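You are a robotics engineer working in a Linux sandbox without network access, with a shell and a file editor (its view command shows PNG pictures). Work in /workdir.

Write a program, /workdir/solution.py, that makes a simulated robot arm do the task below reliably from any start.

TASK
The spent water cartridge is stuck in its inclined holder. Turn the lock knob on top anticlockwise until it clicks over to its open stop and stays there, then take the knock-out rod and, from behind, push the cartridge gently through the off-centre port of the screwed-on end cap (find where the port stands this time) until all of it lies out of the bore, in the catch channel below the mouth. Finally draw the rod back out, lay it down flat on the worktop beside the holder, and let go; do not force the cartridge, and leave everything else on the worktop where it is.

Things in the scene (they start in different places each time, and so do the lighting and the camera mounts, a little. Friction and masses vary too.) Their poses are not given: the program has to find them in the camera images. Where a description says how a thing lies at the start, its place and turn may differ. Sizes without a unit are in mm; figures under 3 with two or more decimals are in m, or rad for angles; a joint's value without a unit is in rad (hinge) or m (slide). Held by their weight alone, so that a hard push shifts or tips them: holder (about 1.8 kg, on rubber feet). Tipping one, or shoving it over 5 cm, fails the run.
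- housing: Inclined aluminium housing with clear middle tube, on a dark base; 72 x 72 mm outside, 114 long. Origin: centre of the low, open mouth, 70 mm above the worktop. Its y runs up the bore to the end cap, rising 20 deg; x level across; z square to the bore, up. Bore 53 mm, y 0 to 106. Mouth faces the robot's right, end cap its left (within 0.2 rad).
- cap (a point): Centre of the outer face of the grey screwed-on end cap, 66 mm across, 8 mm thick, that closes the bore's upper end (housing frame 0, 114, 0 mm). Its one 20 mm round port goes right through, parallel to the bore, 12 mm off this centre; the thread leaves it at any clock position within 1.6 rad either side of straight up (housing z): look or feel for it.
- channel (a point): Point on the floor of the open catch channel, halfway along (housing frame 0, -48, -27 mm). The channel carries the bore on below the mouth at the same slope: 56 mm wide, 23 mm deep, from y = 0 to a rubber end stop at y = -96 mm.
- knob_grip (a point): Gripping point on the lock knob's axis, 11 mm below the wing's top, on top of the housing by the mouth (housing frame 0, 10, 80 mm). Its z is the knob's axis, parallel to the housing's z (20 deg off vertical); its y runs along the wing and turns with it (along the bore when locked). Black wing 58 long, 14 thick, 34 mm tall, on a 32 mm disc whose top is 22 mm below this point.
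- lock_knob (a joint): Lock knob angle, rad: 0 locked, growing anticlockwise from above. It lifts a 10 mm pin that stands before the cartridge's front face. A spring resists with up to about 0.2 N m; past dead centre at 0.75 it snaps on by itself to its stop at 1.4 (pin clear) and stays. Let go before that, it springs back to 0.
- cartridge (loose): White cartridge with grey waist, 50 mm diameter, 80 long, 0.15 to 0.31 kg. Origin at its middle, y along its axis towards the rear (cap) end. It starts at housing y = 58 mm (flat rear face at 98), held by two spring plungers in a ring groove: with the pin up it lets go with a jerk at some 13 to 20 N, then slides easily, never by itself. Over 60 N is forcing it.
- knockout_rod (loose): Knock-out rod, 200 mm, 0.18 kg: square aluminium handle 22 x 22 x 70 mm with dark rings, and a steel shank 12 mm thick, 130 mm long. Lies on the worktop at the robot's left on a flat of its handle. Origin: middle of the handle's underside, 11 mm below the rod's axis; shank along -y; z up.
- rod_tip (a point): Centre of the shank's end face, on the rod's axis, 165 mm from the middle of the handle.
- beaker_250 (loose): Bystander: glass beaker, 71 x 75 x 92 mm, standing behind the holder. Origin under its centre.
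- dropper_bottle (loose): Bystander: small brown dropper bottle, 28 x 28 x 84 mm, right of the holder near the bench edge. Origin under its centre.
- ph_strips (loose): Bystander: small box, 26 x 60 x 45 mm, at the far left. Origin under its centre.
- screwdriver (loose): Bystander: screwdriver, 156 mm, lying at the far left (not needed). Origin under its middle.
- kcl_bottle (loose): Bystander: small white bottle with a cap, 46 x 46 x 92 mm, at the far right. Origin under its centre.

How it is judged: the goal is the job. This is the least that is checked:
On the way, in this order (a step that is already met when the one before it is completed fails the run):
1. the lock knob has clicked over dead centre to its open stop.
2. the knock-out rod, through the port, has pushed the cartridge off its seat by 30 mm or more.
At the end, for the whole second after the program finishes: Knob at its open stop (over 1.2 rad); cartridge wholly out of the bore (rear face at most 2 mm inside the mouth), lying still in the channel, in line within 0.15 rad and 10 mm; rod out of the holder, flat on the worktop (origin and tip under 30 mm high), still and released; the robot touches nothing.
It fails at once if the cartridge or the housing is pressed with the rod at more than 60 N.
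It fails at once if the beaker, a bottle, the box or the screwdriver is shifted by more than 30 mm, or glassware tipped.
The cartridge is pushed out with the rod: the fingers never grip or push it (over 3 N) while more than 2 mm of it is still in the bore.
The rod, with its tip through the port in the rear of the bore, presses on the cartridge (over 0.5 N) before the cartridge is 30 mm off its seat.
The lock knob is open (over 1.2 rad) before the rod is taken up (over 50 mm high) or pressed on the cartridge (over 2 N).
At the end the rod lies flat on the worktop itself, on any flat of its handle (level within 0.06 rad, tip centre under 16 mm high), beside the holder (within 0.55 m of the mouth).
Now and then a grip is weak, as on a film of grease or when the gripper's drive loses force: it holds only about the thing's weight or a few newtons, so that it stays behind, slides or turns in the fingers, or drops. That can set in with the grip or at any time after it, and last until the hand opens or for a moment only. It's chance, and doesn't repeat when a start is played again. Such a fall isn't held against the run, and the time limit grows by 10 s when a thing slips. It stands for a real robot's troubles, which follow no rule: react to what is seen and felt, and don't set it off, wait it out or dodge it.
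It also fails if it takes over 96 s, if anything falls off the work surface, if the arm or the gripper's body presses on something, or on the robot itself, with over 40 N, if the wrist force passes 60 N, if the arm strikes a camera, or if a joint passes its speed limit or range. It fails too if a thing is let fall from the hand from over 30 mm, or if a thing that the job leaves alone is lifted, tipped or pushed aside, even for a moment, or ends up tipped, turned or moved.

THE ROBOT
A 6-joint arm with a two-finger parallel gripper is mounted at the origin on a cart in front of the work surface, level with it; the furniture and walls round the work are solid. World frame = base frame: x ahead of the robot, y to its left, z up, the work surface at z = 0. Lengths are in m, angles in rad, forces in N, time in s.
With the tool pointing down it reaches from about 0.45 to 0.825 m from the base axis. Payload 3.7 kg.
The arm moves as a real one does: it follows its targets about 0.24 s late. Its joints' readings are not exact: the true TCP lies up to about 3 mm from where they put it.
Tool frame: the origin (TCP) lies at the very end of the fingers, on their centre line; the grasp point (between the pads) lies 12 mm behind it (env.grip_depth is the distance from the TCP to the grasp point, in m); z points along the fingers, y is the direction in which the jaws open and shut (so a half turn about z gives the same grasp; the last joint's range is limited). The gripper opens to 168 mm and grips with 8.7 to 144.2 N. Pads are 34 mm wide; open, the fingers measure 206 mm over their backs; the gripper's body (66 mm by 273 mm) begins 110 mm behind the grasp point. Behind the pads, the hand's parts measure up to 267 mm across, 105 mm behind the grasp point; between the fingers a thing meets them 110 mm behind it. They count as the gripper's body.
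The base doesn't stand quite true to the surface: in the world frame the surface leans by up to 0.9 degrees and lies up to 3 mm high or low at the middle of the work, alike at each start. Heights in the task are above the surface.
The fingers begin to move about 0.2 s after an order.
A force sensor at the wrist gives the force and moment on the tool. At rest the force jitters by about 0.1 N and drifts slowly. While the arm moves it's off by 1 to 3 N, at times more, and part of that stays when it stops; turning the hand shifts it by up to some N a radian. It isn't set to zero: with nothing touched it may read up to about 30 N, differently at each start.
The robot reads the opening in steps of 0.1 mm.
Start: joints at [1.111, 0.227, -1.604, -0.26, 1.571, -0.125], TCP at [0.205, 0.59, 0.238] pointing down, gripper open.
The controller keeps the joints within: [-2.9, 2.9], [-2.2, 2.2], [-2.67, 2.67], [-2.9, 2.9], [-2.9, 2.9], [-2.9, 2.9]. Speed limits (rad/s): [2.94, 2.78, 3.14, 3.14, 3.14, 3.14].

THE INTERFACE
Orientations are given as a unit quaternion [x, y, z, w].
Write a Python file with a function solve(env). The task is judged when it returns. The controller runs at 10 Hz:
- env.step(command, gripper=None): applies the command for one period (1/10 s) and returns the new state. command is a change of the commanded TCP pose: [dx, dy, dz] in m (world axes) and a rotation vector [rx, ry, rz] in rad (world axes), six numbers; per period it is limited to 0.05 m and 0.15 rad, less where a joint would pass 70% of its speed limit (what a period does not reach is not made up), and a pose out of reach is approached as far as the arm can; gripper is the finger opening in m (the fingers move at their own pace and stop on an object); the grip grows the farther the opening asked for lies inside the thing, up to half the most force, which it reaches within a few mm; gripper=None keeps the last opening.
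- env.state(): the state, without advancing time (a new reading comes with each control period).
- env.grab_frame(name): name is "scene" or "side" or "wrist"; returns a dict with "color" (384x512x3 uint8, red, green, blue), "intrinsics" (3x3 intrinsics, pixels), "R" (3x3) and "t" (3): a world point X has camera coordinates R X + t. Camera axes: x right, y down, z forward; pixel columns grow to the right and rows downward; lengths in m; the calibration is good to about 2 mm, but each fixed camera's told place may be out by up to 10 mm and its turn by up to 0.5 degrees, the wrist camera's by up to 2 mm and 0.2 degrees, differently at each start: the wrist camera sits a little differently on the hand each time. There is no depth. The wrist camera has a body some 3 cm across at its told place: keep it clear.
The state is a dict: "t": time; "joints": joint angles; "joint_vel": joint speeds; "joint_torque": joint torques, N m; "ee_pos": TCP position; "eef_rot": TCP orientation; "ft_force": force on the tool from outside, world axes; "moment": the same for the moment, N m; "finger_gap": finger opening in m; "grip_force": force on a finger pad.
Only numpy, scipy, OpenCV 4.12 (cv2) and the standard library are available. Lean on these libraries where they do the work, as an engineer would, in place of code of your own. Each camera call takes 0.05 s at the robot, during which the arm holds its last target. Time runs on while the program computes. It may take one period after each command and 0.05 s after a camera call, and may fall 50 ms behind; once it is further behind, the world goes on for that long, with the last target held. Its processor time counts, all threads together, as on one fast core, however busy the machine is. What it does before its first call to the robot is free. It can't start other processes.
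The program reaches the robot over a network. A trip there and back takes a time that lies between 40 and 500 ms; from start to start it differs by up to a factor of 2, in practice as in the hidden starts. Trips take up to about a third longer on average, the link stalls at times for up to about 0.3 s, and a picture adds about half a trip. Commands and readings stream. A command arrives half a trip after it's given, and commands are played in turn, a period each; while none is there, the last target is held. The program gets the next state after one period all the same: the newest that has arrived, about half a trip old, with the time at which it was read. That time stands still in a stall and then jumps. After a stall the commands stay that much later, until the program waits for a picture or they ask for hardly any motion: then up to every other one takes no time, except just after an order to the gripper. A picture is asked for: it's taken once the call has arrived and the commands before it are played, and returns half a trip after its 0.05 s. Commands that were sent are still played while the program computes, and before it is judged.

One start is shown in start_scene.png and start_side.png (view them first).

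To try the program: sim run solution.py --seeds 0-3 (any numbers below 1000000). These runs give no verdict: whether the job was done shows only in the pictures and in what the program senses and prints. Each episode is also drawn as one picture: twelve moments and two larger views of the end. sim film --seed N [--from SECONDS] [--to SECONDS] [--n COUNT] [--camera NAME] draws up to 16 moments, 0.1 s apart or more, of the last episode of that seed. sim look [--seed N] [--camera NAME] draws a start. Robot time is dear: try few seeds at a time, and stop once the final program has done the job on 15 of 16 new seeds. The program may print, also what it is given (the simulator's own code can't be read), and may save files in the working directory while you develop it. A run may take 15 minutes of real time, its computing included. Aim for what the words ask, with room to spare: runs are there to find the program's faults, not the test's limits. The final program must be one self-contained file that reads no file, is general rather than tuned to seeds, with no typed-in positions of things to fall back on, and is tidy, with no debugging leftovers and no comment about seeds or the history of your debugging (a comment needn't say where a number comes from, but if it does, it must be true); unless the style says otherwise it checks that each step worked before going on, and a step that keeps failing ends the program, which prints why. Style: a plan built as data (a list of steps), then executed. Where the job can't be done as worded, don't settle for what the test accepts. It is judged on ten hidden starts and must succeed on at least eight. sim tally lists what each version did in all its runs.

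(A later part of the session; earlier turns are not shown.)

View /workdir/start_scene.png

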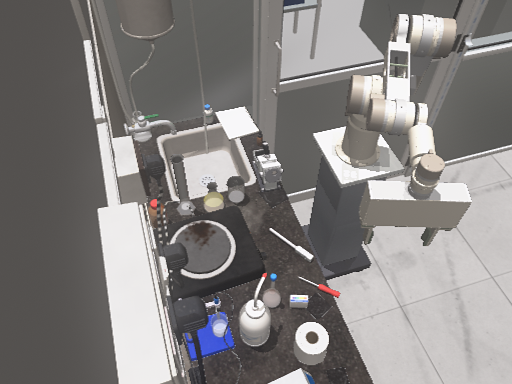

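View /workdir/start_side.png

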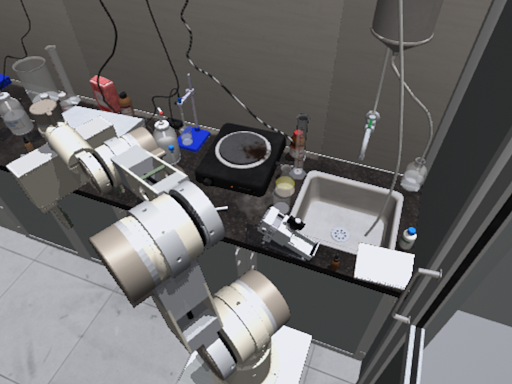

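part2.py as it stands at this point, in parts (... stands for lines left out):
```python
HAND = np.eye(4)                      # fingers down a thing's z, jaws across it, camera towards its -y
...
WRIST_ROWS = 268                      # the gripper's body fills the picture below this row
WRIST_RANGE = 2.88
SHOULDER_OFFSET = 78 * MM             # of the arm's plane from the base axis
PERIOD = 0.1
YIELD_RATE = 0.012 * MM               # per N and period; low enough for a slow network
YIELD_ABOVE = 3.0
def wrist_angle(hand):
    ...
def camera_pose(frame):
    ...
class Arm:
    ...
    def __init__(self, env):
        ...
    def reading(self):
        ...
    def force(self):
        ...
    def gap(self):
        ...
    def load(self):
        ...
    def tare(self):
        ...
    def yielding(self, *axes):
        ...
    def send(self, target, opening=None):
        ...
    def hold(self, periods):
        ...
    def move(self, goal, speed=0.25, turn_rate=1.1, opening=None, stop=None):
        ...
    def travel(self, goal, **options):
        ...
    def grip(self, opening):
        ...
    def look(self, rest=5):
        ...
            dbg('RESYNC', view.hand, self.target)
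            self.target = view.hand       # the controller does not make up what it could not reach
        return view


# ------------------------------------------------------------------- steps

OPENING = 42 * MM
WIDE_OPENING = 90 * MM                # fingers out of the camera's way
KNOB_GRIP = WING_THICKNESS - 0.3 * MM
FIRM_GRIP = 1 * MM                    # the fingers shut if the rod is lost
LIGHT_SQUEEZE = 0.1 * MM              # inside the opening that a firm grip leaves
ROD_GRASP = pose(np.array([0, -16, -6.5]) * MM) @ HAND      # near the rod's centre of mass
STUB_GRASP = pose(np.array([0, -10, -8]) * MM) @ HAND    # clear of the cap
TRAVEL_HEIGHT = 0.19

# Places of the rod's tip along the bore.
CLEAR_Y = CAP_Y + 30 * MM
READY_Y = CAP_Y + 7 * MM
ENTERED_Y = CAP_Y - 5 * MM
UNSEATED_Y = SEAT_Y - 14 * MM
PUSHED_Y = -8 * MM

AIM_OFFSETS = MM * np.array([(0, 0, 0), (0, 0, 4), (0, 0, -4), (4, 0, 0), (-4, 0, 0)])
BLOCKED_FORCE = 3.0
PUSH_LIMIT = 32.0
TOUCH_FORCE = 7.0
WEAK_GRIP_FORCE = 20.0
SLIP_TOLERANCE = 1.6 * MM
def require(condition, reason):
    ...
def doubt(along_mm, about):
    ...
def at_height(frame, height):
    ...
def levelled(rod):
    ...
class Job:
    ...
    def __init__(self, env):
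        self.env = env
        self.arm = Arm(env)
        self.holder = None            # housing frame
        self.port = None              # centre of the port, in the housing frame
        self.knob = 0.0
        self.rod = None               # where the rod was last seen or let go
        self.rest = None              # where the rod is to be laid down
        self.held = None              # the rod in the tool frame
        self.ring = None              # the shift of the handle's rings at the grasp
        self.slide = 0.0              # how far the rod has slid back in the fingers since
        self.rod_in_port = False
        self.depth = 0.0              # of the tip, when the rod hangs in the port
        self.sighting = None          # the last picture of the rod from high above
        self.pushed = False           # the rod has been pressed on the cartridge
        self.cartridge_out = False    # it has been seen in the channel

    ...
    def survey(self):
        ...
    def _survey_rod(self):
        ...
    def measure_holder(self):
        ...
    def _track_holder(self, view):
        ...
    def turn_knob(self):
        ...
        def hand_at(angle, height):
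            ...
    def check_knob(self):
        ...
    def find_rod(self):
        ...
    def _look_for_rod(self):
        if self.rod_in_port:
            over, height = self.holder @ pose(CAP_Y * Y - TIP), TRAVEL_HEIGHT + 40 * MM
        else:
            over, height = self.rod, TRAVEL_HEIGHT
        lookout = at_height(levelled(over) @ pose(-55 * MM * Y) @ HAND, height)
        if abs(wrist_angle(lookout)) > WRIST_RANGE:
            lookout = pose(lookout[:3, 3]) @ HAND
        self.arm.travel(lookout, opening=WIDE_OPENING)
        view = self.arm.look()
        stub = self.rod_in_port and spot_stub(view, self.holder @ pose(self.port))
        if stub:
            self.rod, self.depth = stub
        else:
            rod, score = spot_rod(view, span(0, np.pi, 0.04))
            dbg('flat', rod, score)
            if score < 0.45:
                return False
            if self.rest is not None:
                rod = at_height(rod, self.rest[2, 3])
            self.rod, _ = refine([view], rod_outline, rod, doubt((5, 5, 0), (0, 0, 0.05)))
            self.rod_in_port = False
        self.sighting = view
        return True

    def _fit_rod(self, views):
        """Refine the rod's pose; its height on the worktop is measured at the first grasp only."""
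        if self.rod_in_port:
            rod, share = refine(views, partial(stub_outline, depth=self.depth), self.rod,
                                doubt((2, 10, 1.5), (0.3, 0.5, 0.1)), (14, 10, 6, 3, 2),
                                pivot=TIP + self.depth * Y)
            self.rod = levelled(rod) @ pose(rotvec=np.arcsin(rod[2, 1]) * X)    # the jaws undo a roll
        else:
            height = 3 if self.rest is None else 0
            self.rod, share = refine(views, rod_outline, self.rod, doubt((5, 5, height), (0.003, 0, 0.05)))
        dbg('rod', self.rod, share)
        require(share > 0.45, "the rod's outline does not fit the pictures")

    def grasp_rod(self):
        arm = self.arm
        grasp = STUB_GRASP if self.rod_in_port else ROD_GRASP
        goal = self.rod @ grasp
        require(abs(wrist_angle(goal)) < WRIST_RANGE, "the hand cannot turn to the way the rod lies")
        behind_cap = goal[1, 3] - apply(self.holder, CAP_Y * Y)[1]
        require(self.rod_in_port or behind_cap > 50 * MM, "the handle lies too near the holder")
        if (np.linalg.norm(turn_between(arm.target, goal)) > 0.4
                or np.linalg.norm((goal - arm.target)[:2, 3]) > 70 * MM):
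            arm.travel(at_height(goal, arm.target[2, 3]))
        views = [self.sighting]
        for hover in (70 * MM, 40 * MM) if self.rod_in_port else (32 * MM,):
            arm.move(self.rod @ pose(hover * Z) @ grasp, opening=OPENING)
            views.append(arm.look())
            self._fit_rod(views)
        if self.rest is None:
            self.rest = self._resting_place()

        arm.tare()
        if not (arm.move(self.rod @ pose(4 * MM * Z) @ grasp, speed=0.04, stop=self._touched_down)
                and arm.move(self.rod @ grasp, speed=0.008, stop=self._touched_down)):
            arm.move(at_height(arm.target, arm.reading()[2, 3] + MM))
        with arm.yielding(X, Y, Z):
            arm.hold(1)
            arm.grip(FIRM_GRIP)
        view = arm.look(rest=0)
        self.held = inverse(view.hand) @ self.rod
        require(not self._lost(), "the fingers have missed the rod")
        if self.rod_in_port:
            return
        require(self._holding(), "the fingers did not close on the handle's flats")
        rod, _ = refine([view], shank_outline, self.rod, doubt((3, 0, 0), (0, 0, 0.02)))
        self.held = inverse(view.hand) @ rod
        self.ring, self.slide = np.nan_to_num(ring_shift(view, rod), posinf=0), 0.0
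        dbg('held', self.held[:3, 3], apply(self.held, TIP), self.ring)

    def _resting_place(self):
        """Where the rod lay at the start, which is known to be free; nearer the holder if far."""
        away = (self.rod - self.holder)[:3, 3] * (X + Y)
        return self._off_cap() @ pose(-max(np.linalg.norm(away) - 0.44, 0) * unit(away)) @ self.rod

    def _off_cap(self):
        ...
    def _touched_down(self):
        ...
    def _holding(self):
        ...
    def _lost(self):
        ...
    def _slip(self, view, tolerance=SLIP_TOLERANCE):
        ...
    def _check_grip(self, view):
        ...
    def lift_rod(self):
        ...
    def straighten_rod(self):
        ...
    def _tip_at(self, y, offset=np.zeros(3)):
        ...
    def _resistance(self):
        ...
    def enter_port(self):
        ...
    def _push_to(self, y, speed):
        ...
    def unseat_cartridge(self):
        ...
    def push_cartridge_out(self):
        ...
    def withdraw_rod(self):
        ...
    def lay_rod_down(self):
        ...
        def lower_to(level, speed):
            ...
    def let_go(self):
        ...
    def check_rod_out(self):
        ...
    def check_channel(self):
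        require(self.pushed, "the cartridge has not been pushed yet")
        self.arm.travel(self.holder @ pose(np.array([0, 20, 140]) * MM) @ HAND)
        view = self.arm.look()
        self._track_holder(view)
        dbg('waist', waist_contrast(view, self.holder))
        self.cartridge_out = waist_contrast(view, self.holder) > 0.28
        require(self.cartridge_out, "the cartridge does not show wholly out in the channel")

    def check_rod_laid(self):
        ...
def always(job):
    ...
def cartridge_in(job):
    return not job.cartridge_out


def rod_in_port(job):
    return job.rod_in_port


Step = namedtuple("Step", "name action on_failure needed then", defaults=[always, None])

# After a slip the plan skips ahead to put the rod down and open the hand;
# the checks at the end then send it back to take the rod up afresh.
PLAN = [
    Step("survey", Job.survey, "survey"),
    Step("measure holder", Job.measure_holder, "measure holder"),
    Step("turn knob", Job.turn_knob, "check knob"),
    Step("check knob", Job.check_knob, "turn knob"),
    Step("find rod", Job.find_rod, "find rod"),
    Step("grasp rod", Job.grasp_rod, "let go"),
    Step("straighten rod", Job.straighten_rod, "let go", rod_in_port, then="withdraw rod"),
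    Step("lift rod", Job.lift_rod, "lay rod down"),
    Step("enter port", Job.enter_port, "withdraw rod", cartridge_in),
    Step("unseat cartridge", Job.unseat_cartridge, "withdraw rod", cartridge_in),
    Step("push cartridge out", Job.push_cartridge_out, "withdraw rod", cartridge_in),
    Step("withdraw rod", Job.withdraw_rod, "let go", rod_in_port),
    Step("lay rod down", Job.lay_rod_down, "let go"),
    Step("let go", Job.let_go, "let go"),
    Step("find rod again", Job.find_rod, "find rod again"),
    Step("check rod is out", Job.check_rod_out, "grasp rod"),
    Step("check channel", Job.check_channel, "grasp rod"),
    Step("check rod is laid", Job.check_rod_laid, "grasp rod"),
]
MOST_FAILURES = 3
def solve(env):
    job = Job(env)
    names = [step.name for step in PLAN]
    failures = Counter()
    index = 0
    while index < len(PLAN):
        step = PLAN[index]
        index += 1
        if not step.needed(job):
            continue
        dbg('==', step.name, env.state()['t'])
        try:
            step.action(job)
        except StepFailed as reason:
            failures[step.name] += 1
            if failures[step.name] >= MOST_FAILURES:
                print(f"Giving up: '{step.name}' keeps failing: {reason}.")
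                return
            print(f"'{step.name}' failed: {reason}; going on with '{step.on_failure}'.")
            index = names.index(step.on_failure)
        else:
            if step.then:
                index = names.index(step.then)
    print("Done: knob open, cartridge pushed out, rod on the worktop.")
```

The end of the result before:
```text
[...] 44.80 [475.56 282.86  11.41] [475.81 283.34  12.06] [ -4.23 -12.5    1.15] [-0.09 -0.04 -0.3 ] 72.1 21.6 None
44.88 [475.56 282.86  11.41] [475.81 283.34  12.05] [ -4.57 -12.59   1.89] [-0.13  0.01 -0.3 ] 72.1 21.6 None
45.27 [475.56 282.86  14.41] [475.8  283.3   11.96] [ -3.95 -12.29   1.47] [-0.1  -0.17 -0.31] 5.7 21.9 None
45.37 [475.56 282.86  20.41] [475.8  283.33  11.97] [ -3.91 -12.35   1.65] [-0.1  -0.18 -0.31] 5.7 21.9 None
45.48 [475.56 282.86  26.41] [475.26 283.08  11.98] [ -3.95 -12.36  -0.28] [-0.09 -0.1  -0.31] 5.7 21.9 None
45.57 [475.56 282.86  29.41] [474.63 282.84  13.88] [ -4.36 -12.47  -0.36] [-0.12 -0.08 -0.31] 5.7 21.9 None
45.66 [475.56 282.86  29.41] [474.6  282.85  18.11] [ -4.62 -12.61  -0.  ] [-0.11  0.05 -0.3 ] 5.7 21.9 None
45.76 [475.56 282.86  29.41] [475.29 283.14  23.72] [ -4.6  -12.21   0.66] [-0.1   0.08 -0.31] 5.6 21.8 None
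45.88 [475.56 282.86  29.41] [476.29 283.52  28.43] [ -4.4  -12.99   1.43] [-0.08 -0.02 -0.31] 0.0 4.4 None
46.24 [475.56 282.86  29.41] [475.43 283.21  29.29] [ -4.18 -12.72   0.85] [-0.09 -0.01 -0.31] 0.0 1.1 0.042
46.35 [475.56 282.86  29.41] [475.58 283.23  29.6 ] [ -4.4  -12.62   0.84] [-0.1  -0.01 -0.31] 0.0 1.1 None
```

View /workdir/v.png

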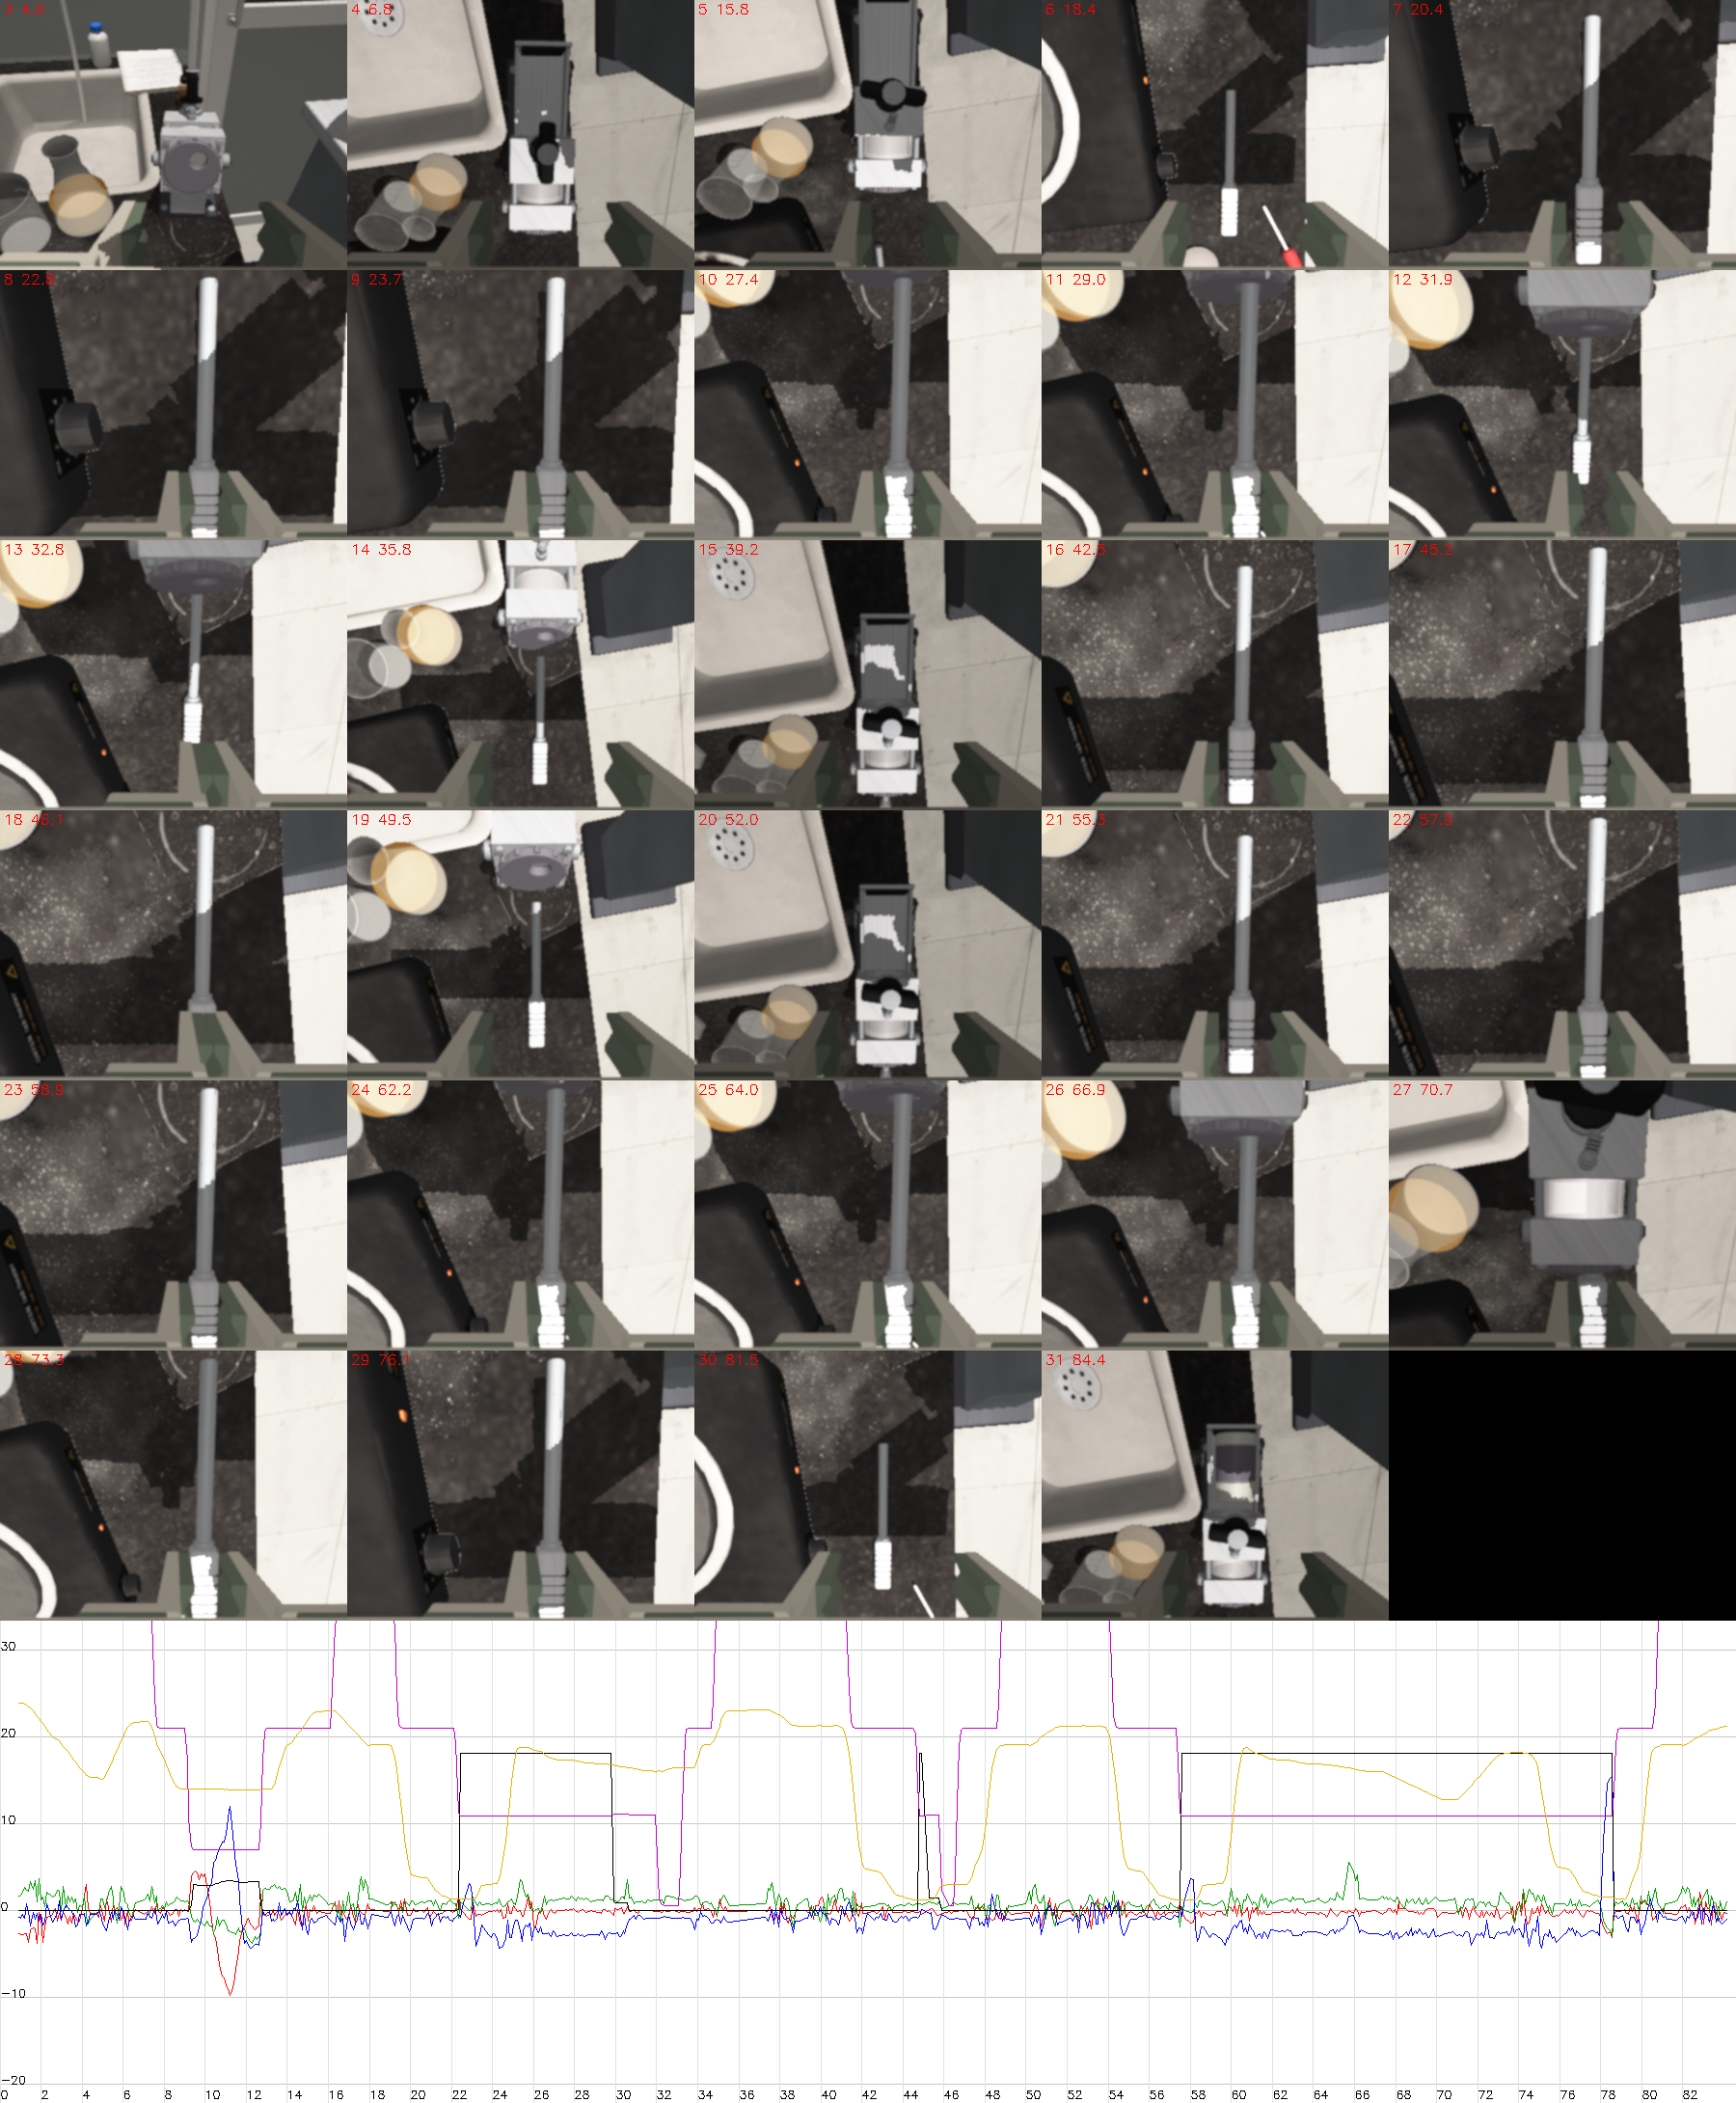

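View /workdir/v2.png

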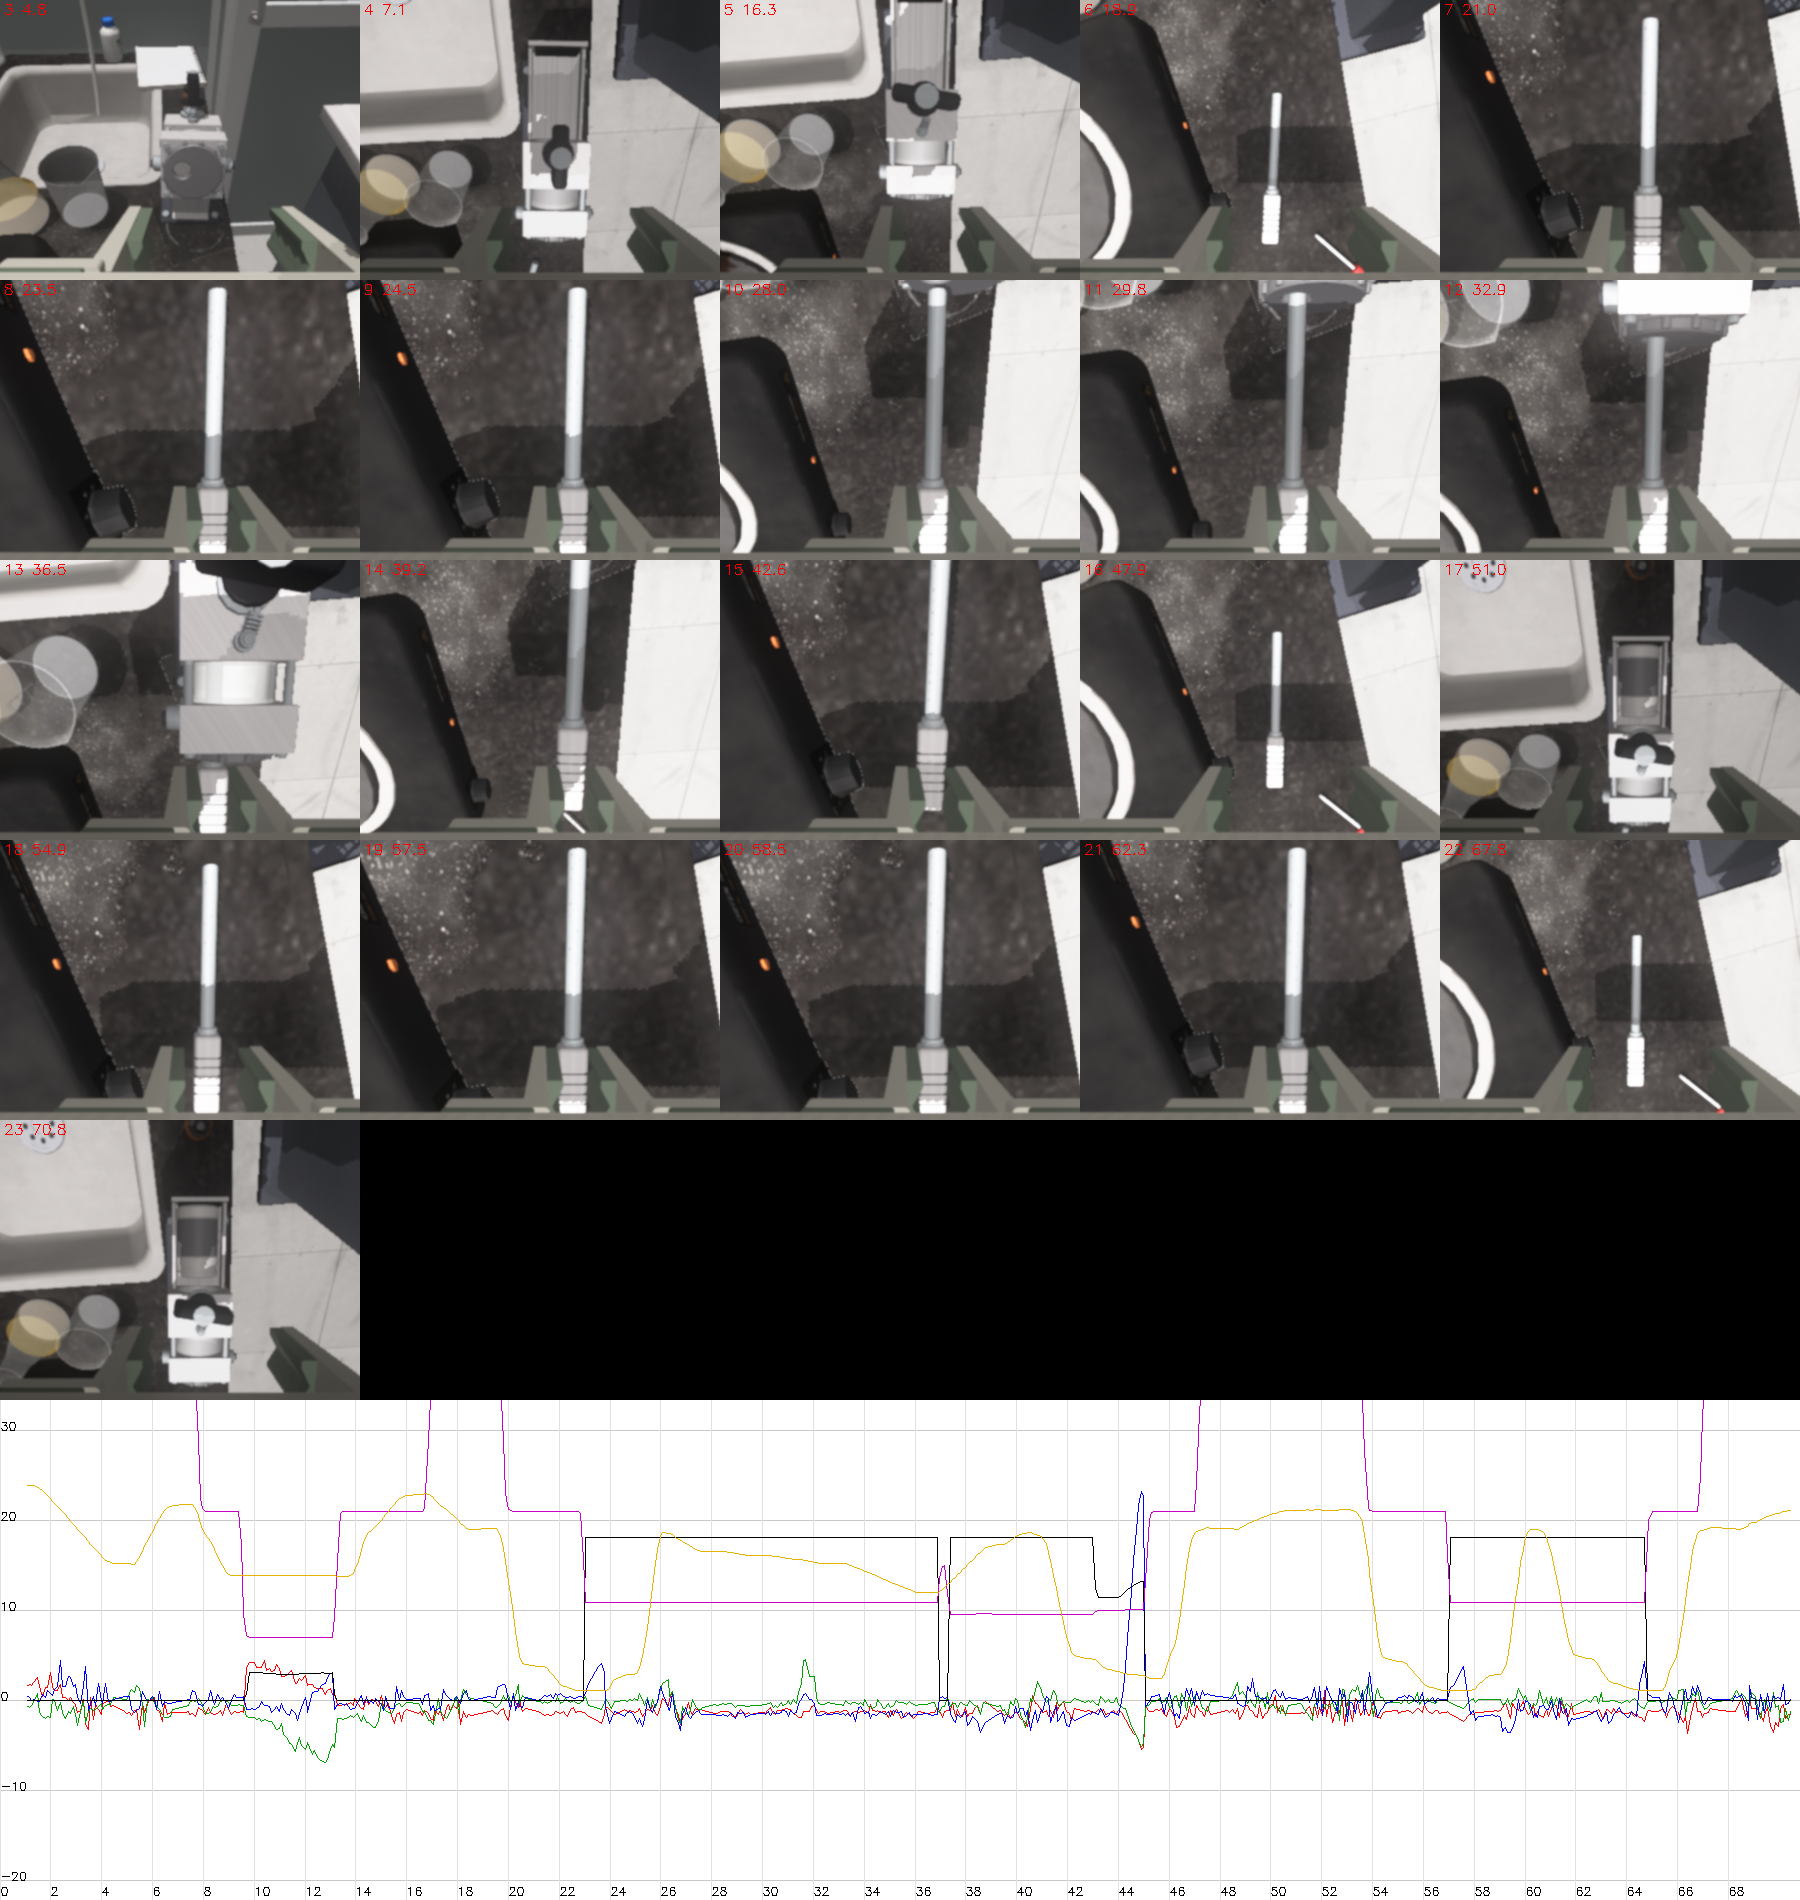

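```bash
cd /workdir; python3 - <<'E'
s=open('part2.py').read()
def rep(a,b):
    global s
    assert a in s,a
    s=s.replace(a,b)
rep("OPENING = 42 * MM\n","OPENING = 35 * MM\nSTUB_OPENING = 46 * MM                # a rod that hangs in the port may have rolled\n")
rep('''        grasp = STUB_GRASP if self.rod_in_port else ROD_GRASP
''','''        if self.rod_in_port:
            grasp, opening, hovers = STUB_GRASP, STUB_OPENING, (70 * MM, 40 * MM)
        else:
            grasp, opening, hovers = ROD_GRASP, OPENING, (34 * MM,)
''')
rep("for hover in (70 * MM, 40 * MM) if self.rod_in_port else (32 * MM,):","for hover in hovers:")
rep("@ grasp, opening=OPENING)","@ grasp, opening=opening)")
rep("rod = at_height(rod, self.rest[2, 3])","rod = self._on_worktop(rod, self.rest)")
rep('''            height = 3 if self.rest is None else 0
            self.rod, share = refine(views, rod_outline, self.rod, doubt((5, 5, height), (0.003, 0, 0.05)))
''','''            height = 3 if self.rest is None else 0
            self.rod, share = refine(views, rod_outline, self.rod, doubt((5, 5, height), (0, 0, 0.05)))
''')
rep('''        return self._off_cap() @ pose(-max(np.linalg.norm(away) - 0.44, 0) * unit(away)) @ self.rod
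''','''        nearer = pose(-max(np.linalg.norm(away) - REST_DISTANCE, 0) * unit(away))
        return self._on_worktop(self._off_cap() @ nearer @ self.rod, self.rod)

    def _on_worktop(self, rod, measured):
        """A rod's pose on the leaning worktop, between the holder and a rod of measured height."""
        at_holder = self.holder[2, 3] - MOUTH_HEIGHT + HANDLE[2]
        return at_height(rod, np.interp(rod[1, 3], (self.holder[1, 3], measured[1, 3]),
                                        (at_holder, measured[2, 3])))
''')
rep("TRAVEL_HEIGHT = 0.19\n","TRAVEL_HEIGHT = 0.19\nREST_DISTANCE = 0.44                  # the farthest from the mouth that the rod is laid\n")
rep('''        require(self.cartridge_out, "the cartridge does not''','''        self.pushed = False
        require(self.cartridge_out, "the cartridge does not''')
rep("the cartridge has not been pushed yet","the rod has not got as far as the cartridge")
rep("# the rod has been pressed on the cartridge","# the cartridge has been pushed since the last look at the channel")
rep('Job.check_channel, "grasp rod")','Job.check_channel, "grasp rod", cartridge_in)')
rep('''            if failures[step.name] >= MOST_FAILURES:
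''','''            going_back = names.index(step.on_failure) < index
            if going_back and failures[step.name] >= MOST_FAILURES:
''')
rep("Step = namedtuple(","# A step is skipped unless needed(job); on_failure and then name the step to go on with.\nStep = namedtuple(")
open('part2.py','w').write(s)
E
cat part1.py part2.py | grep -v '^ *dbg(' > solution.py; python3 -c "import solution"; awk 'length>105' solution.py; wc -l solution.py; sed -n '/^# -* steps/,$p' solution.py; sim run solution.py --seeds 100-103
```

```text
                                      end=TIP[1] + depth + 24 * MM), [pose(-places.mean(0)) @ rod], places, 2 * MM)
1005 solution.py
# ------------------------------------------------------------------- steps

OPENING = 35 * MM
STUB_OPENING = 46 * MM                # a rod that hangs in the port may have rolled
WIDE_OPENING = 90 * MM                # fingers out of the camera's way
KNOB_GRIP = WING_THICKNESS - 0.3 * MM
FIRM_GRIP = 1 * MM                    # the fingers shut if the rod is lost
LIGHT_SQUEEZE = 0.1 * MM              # inside the opening that a firm grip leaves
ROD_GRASP = pose(np.array([0, -16, -6.5]) * MM) @ HAND      # near the rod's centre of mass
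STUB_GRASP = pose(np.array([0, -10, -8]) * MM) @ HAND    # clear of the cap
TRAVEL_HEIGHT = 0.19
REST_DISTANCE = 0.44                  # the farthest from the mouth that the rod is laid

# Places of the rod's tip along the bore.
CLEAR_Y = CAP_Y + 30 * MM
READY_Y = CAP_Y + 7 * MM
ENTERED_Y = CAP_Y - 5 * MM
UNSEATED_Y = SEAT_Y - 14 * MM
PUSHED_Y = -8 * MM

AIM_OFFSETS = MM * np.array([(0, 0, 0), (0, 0, 4), (0, 0, -4), (4, 0, 0), (-4, 0, 0)])
BLOCKED_FORCE = 3.0
PUSH_LIMIT = 32.0
TOUCH_FORCE = 7.0
WEAK_GRIP_FORCE = 20.0
SLIP_TOLERANCE = 1.6 * MM


def require(condition, reason):
    if not condition:
        raise StepFailed(reason)


def doubt(along_mm, about):
    return np.r_[np.multiply(along_mm, MM), about]


def at_height(frame, height):
    return pose((height - frame[2, 3]) * Z) @ frame


def levelled(rod):
    return pose(rod[:3, 3], heading(rod) * Z)


class Job:
    """What is known about the scene, and the steps that act on it."""

    def __init__(self, env):
        self.env = env
        self.arm = Arm(env)
        self.holder = None            # housing frame
        self.port = None              # centre of the port, in the housing frame
        self.knob = 0.0
        self.rod = None               # where the rod was last seen or let go
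        self.rest = None              # where the rod is to be laid down
        self.held = None              # the rod in the tool frame
        self.ring = None              # the shift of the handle's rings at the grasp
        self.slide = 0.0              # how far the rod has slid back in the fingers since
        self.rod_in_port = False
        self.depth = 0.0              # of the tip, when the rod hangs in the port
        self.sighting = None          # the last picture of the rod from high above
        self.pushed = False           # the cartridge has been pushed since the last look at the channel
        self.cartridge_out = False    # it has been seen in the channel

    # Holder and knob

    def survey(self):
        self.holder, score = spot_holder(View(self.env.grab_frame("side")))
        require(score > 0.2, "the side camera does not show the holder")
        self._survey_rod()

    def _survey_rod(self):
        rod, score = spot_rod(View(self.env.grab_frame("scene")), span(0, np.pi, 0.06))
        require(score > 0.5, "the scene camera does not show the rod")
        self.rod = rod

    def measure_holder(self):
        arm = self.arm
        arm.move(self.holder @ pose(np.array([0, 210, 10]) * MM, -1.3 * X) @ HAND,
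                 opening=WIDE_OPENING)
        behind = arm.look()
        arm.move(self.holder @ pose(np.array([0, 45, 140]) * MM) @ HAND)
        above = arm.look()

        x, y = self.holder[:2, 3]
        places = grid(span(x, 40 * MM, 2 * MM), span(y, 40 * MM, 2 * MM), MOUTH_HEIGHT)
        holder, score = search(above, holder_outline, holder_turns(span(0, 0.27, 0.03)), places, 2 * MM)
        require(score > 0.3, "the wrist camera does not show the holder")
        holder, share = refine([behind, above], holder_outline, holder,
                               doubt((5, 5, 5), (0.01, 0.01, 0.03)))
        require(share > 0.6, "the holder's outline does not fit the pictures")
        # The hand works on the holder and on the rod square from above, so
        # measuring both that way cancels most of the camera's mounting error.
        self.holder, _ = refine([above], holder_outline, holder, doubt((3, 3, 5), (0.01, 0, 0.02)))

        from_behind, _ = refine([behind], holder_outline, holder, doubt((3, 1, 3), (0, 0, 0.01)))
        clock, clarity = port_clock(behind, from_behind)
        require(clarity > 0.5, "the port does not show on the cap")
        self.port = port_centre(clock)

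    def _track_holder(self, view):
        """Correct the holder's place from a picture taken square above it."""
        self.holder, _ = refine([view], holder_outline, self.holder, doubt((3, 3, 0), (0, 0, 0.02)))

    def turn_knob(self):
        arm = self.arm

        def hand_at(angle, height):
            return self.holder @ pose(KNOB + height * Z, angle * Z) @ HAND

        gripping, clicked_over = -14 * MM, KNOB_STOP - 0.2
        arm.move(hand_at(self.knob, 30 * MM), opening=OPENING)
        arm.move(hand_at(self.knob, gripping), speed=0.07)
        arm.hold(4)
        arm.tare()
        with arm.yielding(X, Y, Z):
            arm.grip(KNOB_GRIP)
            if abs(arm.gap - WING_THICKNESS) < 5 * MM:
                arm.move(hand_at(clicked_over, gripping), turn_rate=0.5)
                arm.hold(2)
        arm.grip(OPENING)
        arm.move(arm.target @ pose(-55 * MM * Z), speed=0.15)

    def check_knob(self):
        self.arm.move(self.holder @ pose(np.array([0, 110, 125]) * MM) @ HAND)
        view = self.arm.look()
        self._track_holder(view)
        self.knob = knob_angle(view, self.holder)
        require(self.knob > 1.2, f"the knob stands at {self.knob:.2f} rad, not at its open stop")

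    # Taking up the rod

    def find_rod(self):
        """Measure the rod from above, on the worktop or left hanging in the port."""
        if not self._look_for_rod():
            self._survey_rod()
            require(self._look_for_rod(), "the wrist camera does not show the rod")

    def _look_for_rod(self):
        if self.rod_in_port:
            over, height = self.holder @ pose(CAP_Y * Y - TIP), TRAVEL_HEIGHT + 40 * MM
        else:
            over, height = self.rod, TRAVEL_HEIGHT
        lookout = at_height(levelled(over) @ pose(-55 * MM * Y) @ HAND, height)
        if abs(wrist_angle(lookout)) > WRIST_RANGE:
            lookout = pose(lookout[:3, 3]) @ HAND
        self.arm.travel(lookout, opening=WIDE_OPENING)
        view = self.arm.look()
        stub = self.rod_in_port and spot_stub(view, self.holder @ pose(self.port))
        if stub:
            self.rod, self.depth = stub
        else:
            rod, score = spot_rod(view, span(0, np.pi, 0.04))
            if score < 0.45:
                return False
            if self.rest is not None:
                rod = self._on_worktop(rod, self.rest)
            self.rod, _ = refine([view], rod_outline, rod, doubt((5, 5, 0), (0, 0, 0.05)))
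            self.rod_in_port = False
        self.sighting = view
        return True

    def _fit_rod(self, views):
        """Refine the rod's pose; its height on the worktop is measured at the first grasp only."""
        if self.rod_in_port:
            rod, share = refine(views, partial(stub_outline, depth=self.depth), self.rod,
                                doubt((2, 10, 1.5), (0.3, 0.5, 0.1)), (14, 10, 6, 3, 2),
                                pivot=TIP + self.depth * Y)
            self.rod = levelled(rod) @ pose(rotvec=np.arcsin(rod[2, 1]) * X)    # the jaws undo a roll
        else:
            height = 3 if self.rest is None else 0
            self.rod, share = refine(views, rod_outline, self.rod, doubt((5, 5, height), (0, 0, 0.05)))
        require(share > 0.45, "the rod's outline does not fit the pictures")

    def grasp_rod(self):
        arm = self.arm
        if self.rod_in_port:
            grasp, opening, hovers = STUB_GRASP, STUB_OPENING, (70 * MM, 40 * MM)
        else:
            grasp, opening, hovers = ROD_GRASP, OPENING, (34 * MM,)
        goal = self.rod @ grasp
        require(abs(wrist_angle(goal)) < WRIST_RANGE, "the hand cannot turn to the way the rod lies")
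        behind_cap = goal[1, 3] - apply(self.holder, CAP_Y * Y)[1]
        require(self.rod_in_port or behind_cap > 50 * MM, "the handle lies too near the holder")
        if (np.linalg.norm(turn_between(arm.target, goal)) > 0.4
                or np.linalg.norm((goal - arm.target)[:2, 3]) > 70 * MM):
            arm.travel(at_height(goal, arm.target[2, 3]))
        views = [self.sighting]
        for hover in hovers:
            arm.move(self.rod @ pose(hover * Z) @ grasp, opening=opening)
            views.append(arm.look())
            self._fit_rod(views)
        if self.rest is None:
            self.rest = self._resting_place()

        arm.tare()
        if not (arm.move(self.rod @ pose(4 * MM * Z) @ grasp, speed=0.04, stop=self._touched_down)
                and arm.move(self.rod @ grasp, speed=0.008, stop=self._touched_down)):
            arm.move(at_height(arm.target, arm.reading()[2, 3] + MM))
        with arm.yielding(X, Y, Z):
            arm.hold(1)
            arm.grip(FIRM_GRIP)
        view = arm.look(rest=0)
        self.held = inverse(view.hand) @ self.rod
        require(not self._lost(), "the fingers have missed the rod")
        if self.rod_in_port:
            return
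        require(self._holding(), "the fingers did not close on the handle's flats")
        rod, _ = refine([view], shank_outline, self.rod, doubt((3, 0, 0), (0, 0, 0.02)))
        self.held = inverse(view.hand) @ rod
        self.ring, self.slide = np.nan_to_num(ring_shift(view, rod), posinf=0), 0.0

    def _resting_place(self):
        """Where the rod lay at the start, which is known to be free; nearer the holder if far."""
        away = (self.rod - self.holder)[:3, 3] * (X + Y)
        nearer = pose(-max(np.linalg.norm(away) - REST_DISTANCE, 0) * unit(away))
        return self._on_worktop(self._off_cap() @ nearer @ self.rod, self.rod)

    def _on_worktop(self, rod, measured):
        """A rod's pose on the leaning worktop, between the holder and a rod of measured height."""
        at_holder = self.holder[2, 3] - MOUTH_HEIGHT + HANDLE[2]
        return at_height(rod, np.interp(rod[1, 3], (self.holder[1, 3], measured[1, 3]),
                                        (at_holder, measured[2, 3])))

    def _off_cap(self):
        """The level shift that brings the lying rod's tip out from under the cap."""
        back = unit(self.holder[:3, 1] * (X + Y))
        room = (apply(self.rod, TIP) - apply(self.holder, CAP_Y * Y)) @ back
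        return pose(max(30 * MM - room, 0) * back)

    def _touched_down(self):
        return self.arm.load[2] > TOUCH_FORCE

    def _holding(self):
        return abs(self.arm.gap - 2 * HANDLE[0]) < 2 * MM

    def _lost(self):
        return self.arm.gap < SHANK_RADIUS

    def _slip(self, view, tolerance=SLIP_TOLERANCE):
        """In what way the rod has moved in the fingers, if it has."""
        if not self._holding():
            return "the handle has slipped out of the fingers"
        rod = view.hand @ self.held
        shift = ring_shift(view, rod) - self.ring
        if abs(shift) > tolerance:
            return "the rod has slid in the fingers"
        self.slide = max(shift, 0)        # rings that seem further forward have mostly sunk
        if not self.rod_in_port:
            if self.arm.state["grip_force"] < WEAK_GRIP_FORCE:
                return "the grip has gone weak"
            seen, share = refine([view], partial(shank_outline, known=0), rod,
                                 doubt((0.2, 0, 0), (0.05, 0, 0)), reaches=(3, 2))
            if share < 0.5 or np.linalg.norm(turn_between(rod, seen)) > 0.08:
                return "the rod has turned in the fingers"
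        return None

    def _check_grip(self, view):
        """A small slide does no harm once the tip is in the port."""
        slip = self._slip(view, RING_PITCH / 2 if self.rod_in_port else SLIP_TOLERANCE)
        require(slip is None, slip)

    def lift_rod(self):
        arm = self.arm
        arm.move(pose(18 * MM * Z) @ arm.target, speed=0.08)
        self._check_grip(arm.look(rest=3))
        arm.move(self._off_cap() @ arm.target, speed=0.1)
        require(arm.move(at_height(arm.target, TRAVEL_HEIGHT), stop=self._lost), "the rod has dropped")

    def straighten_rod(self):
        """Swing a rod that hangs in the port into line with the bore."""
        arm = self.arm
        port = apply(self.holder, self.port)
        swing = turn_between(arm.target @ self.held, self.holder)
        with arm.yielding(X, Y, Z):
            for _ in range(4):
                goal = pose(0.5 * MM * Z) @ turn_about(port, swing / 4) @ arm.target
                require(arm.move(goal, speed=0.04, stop=self._lost), "the rod has dropped")

    # Pushing

    def _tip_at(self, y, offset=np.zeros(3)):
        """The hand's pose that holds the rod in line with the port, its tip at a housing y."""
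        tip = self.port * (X + Z) + (y - self.slide) * Y + offset
        return self.holder @ pose(tip - TIP) @ inverse(self.held)

    def _resistance(self):
        return self.arm.load @ self.holder[:3, 1]

    def enter_port(self):
        """Put the tip just into the port; if it meets the cap, feel for the port round about."""
        arm = self.arm
        require(arm.travel(self._tip_at(CLEAR_Y), stop=self._lost), "the rod has dropped")
        arm.move(self._tip_at(READY_Y), speed=0.05)
        self._check_grip(arm.look())
        arm.tare()
        for offset in AIM_OFFSETS:
            arm.move(self._tip_at(READY_Y, offset), speed=0.03)
            self.rod_in_port = True
            arm.move(self._tip_at(ENTERED_Y, offset), speed=0.02)
            self._check_grip(arm.look())
            if self._resistance() < BLOCKED_FORCE:
                self.port = self.port + offset
                return
            arm.move(self._tip_at(READY_Y, offset), speed=0.04)
        raise StepFailed("the tip keeps meeting the cap")

    def _push_to(self, y, speed):
        arm = self.arm
        with arm.yielding(self.holder[:3, 0], self.holder[:3, 2]):
            arrived = arm.move(self._tip_at(y), speed,
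                               stop=lambda: self._resistance() > PUSH_LIMIT or not self._holding())
            self.port = self.port + arm.given @ self.holder[:3, :3]
        require(arrived or not self._holding(), "the cartridge does not yield to a gentle push")
        view = arm.look()
        self._check_grip(view)
        return view

    def unseat_cartridge(self):
        self.pushed = True
        self._push_to(UNSEATED_Y, speed=0.012)
        require(self._resistance() < PUSH_LIMIT / 2, "the cartridge has not left its seat")

    def push_cartridge_out(self):
        """Push until the tip, and so the cartridge's rear face, is seen to be past the mouth."""
        for _ in range(2):
            view = self._push_to(PUSHED_Y, speed=0.035)
            seen, _ = refine([view], holder_outline, self.holder, doubt((3, 5, 3), (0, 0, 0.02)),
                             reaches=(12, 6, 3, 2))
            tip = apply(inverse(seen) @ view.hand @ self.held, TIP + self.slide * Y)
            if tip[1] < PUSHED_Y / 2:
                return
            self.holder = self.holder @ pose((PUSHED_Y - tip[1]) * Y)
        raise StepFailed("the tip has not come out of the mouth")

    # Putting the rod away

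    def withdraw_rod(self):
        arm = self.arm
        require(not self._lost(), "the rod has dropped")
        across, bore, up = self.holder[:3, :3].T
        way = (self._tip_at(CLEAR_Y) - arm.target)[:3, 3] @ bore
        with arm.yielding(across, up):
            arm.move(pose(way * bore) @ arm.target, speed=0.08, stop=self._lost)
        if self._slip(arm.look(rest=3), RING_PITCH / 2) and not self._lost():
            arm.move(pose(35 * MM * bore) @ arm.target, speed=0.08)    # its tip may have lagged
        require(not self._lost(), "the rod has stayed behind or dropped")
        self.rod_in_port = False

    def lay_rod_down(self):
        """Lower the rod until the worktop is felt.

        A rod that has slipped is felt down from higher up, in a grip light
        enough for the worktop to set it level.
        """
        arm = self.arm
        require(not self._lost(), "the rod has dropped")
        down = self.rest @ ROD_GRASP
        height = arm.target[2, 3] - down[2, 3]

        def lower_to(level, speed):
            goal = pose(min(level, height) * Z) @ down
            require(arm.travel(goal, speed=speed, stop=self._lost), "the rod has dropped")

        lower_to(height, 0.25)
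        lower_to(35 * MM, 0.15)
        slipped = self._slip(arm.look(rest=4))
        require(not self._lost(), "the rod has dropped")
        arm.tare()
        if slipped:
            arm.send(arm.target, arm.gap - LIGHT_SQUEEZE)
        lower_to(24 * MM if slipped else 8 * MM, 0.05)
        with arm.yielding(Z):
            arm.move(down, speed=0.008, stop=self._touched_down)
            arm.hold(2)

    def let_go(self):
        arm = self.arm
        if self.held is not None:
            self.rod, self.held = arm.target @ self.held, None
        arm.grip(OPENING)
        require(arm.gap > OPENING - 5 * MM, "the fingers have not opened")
        arm.move(arm.target @ pose(-30 * MM * Z), speed=0.1)
        arm.move(at_height(arm.target, max(arm.target[2, 3], TRAVEL_HEIGHT)))

    def check_rod_out(self):
        require(not self.rod_in_port, "the rod hangs in the port")

    def check_channel(self):
        require(self.pushed, "the rod has not got as far as the cartridge")
        self.arm.travel(self.holder @ pose(np.array([0, 20, 140]) * MM) @ HAND)
        view = self.arm.look()
        self._track_holder(view)
        self.cartridge_out = waist_contrast(view, self.holder) > 0.28
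        self.pushed = False
        require(self.cartridge_out, "the cartridge does not show wholly out in the channel")

    def check_rod_laid(self):
        ends = np.array([TIP, HANDLE * Y])
        astray = np.linalg.norm(apply(self.rod, ends) - apply(self.rest, ends), axis=1).max()
        require(astray < 20 * MM, "the rod does not lie where it was to be laid")


# -------------------------------------------------------------------- plan

def always(job):
    return True


def cartridge_in(job):
    return not job.cartridge_out


def rod_in_port(job):
    return job.rod_in_port


# A step is skipped unless needed(job); on_failure and then name the step to go on with.
Step = namedtuple("Step", "name action on_failure needed then", defaults=[always, None])

# After a slip the plan skips ahead to put the rod down and open the hand;
# the checks at the end then send it back to take the rod up afresh.
PLAN = [
    Step("survey", Job.survey, "survey"),
    Step("measure holder", Job.measure_holder, "measure holder"),
    Step("turn knob", Job.turn_knob, "check knob"),
    Step("check knob", Job.check_knob, "turn knob"),
    Step("find rod", Job.find_rod, "find rod"),
    Step("grasp rod", Job.grasp_rod, "let go"),
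    Step("straighten rod", Job.straighten_rod, "let go", rod_in_port, then="withdraw rod"),
    Step("lift rod", Job.lift_rod, "lay rod down"),
    Step("enter port", Job.enter_port, "withdraw rod", cartridge_in),
    Step("unseat cartridge", Job.unseat_cartridge, "withdraw rod", cartridge_in),
    Step("push cartridge out", Job.push_cartridge_out, "withdraw rod", cartridge_in),
    Step("withdraw rod", Job.withdraw_rod, "let go", rod_in_port),
    Step("lay rod down", Job.lay_rod_down, "let go"),
    Step("let go", Job.let_go, "let go"),
    Step("find rod again", Job.find_rod, "find rod again"),
    Step("check rod is out", Job.check_rod_out, "grasp rod"),
    Step("check channel", Job.check_channel, "grasp rod", cartridge_in),
    Step("check rod is laid", Job.check_rod_laid, "grasp rod"),
]
MOST_FAILURES = 3


def solve(env):
    job = Job(env)
    names = [step.name for step in PLAN]
    failures = Counter()
    index = 0
    while index < len(PLAN):
        step = PLAN[index]
        index += 1
        if not step.needed(job):
            continue
        try:
            step.action(job)
        except StepFailed as reason:
            failures[step.name] += 1
            going_back = names.index(step.on_failure) < index
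            if going_back and failures[step.name] >= MOST_FAILURES:
                print(f"Giving up: '{step.name}' keeps failing: {reason}.")
                return
            print(f"'{step.name}' failed: {reason}; going on with '{step.on_failure}'.")
            index = names.index(step.on_failure)
        else:
            if step.then:
                index = names.index(step.then)
    print("Done: knob open, cartridge pushed out, rod on the worktop.")
seed 100: ran (48.48 s, 0.81 s of it while the program computed)
  peaks (forces smoothed over 0.04 s; joint_speed as a share of its limit): {'wrist_N': 17.18, 'joint_speed': 0.43}
  printed:
    Done: knob open, cartridge pushed out, rod on the worktop.
seed 101: ran (49.62 s, 0.78 s of it while the program computed)
  peaks (forces smoothed over 0.04 s; joint_speed as a share of its limit): {'wrist_N': 12.61, 'joint_speed': 0.41}
  printed:
    Done: knob open, cartridge pushed out, rod on the worktop.
seed 102: ran (50.39 s, 0.69 s of it while the program computed)
  peaks (forces smoothed over 0.04 s; joint_speed as a share of its limit): {'wrist_N': 5.98, 'joint_speed': 0.41}
  printed:
    Done: knob open, cartridge pushed out, rod on the worktop.
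seed 103: ran (50.38 s, 0.67 s of it while the program computed)
  peaks (forces smoothed over 0.04 s; joint_speed as a share of its limit): {'wrist_N': 15.04, 'joint_speed': 0.41}
  printed:
    Done: knob open, cartridge pushed out, rod on the worktop.
seed 100 drawn, picture: /workdir/pics/film_20_100.png
seed 101 drawn, picture: /workdir/pics/film_20_101.png
seed 102 drawn, picture: /workdir/pics/film_20_102.png
seed 103 drawn, picture: /workdir/pics/film_20_103.png
4 run
```

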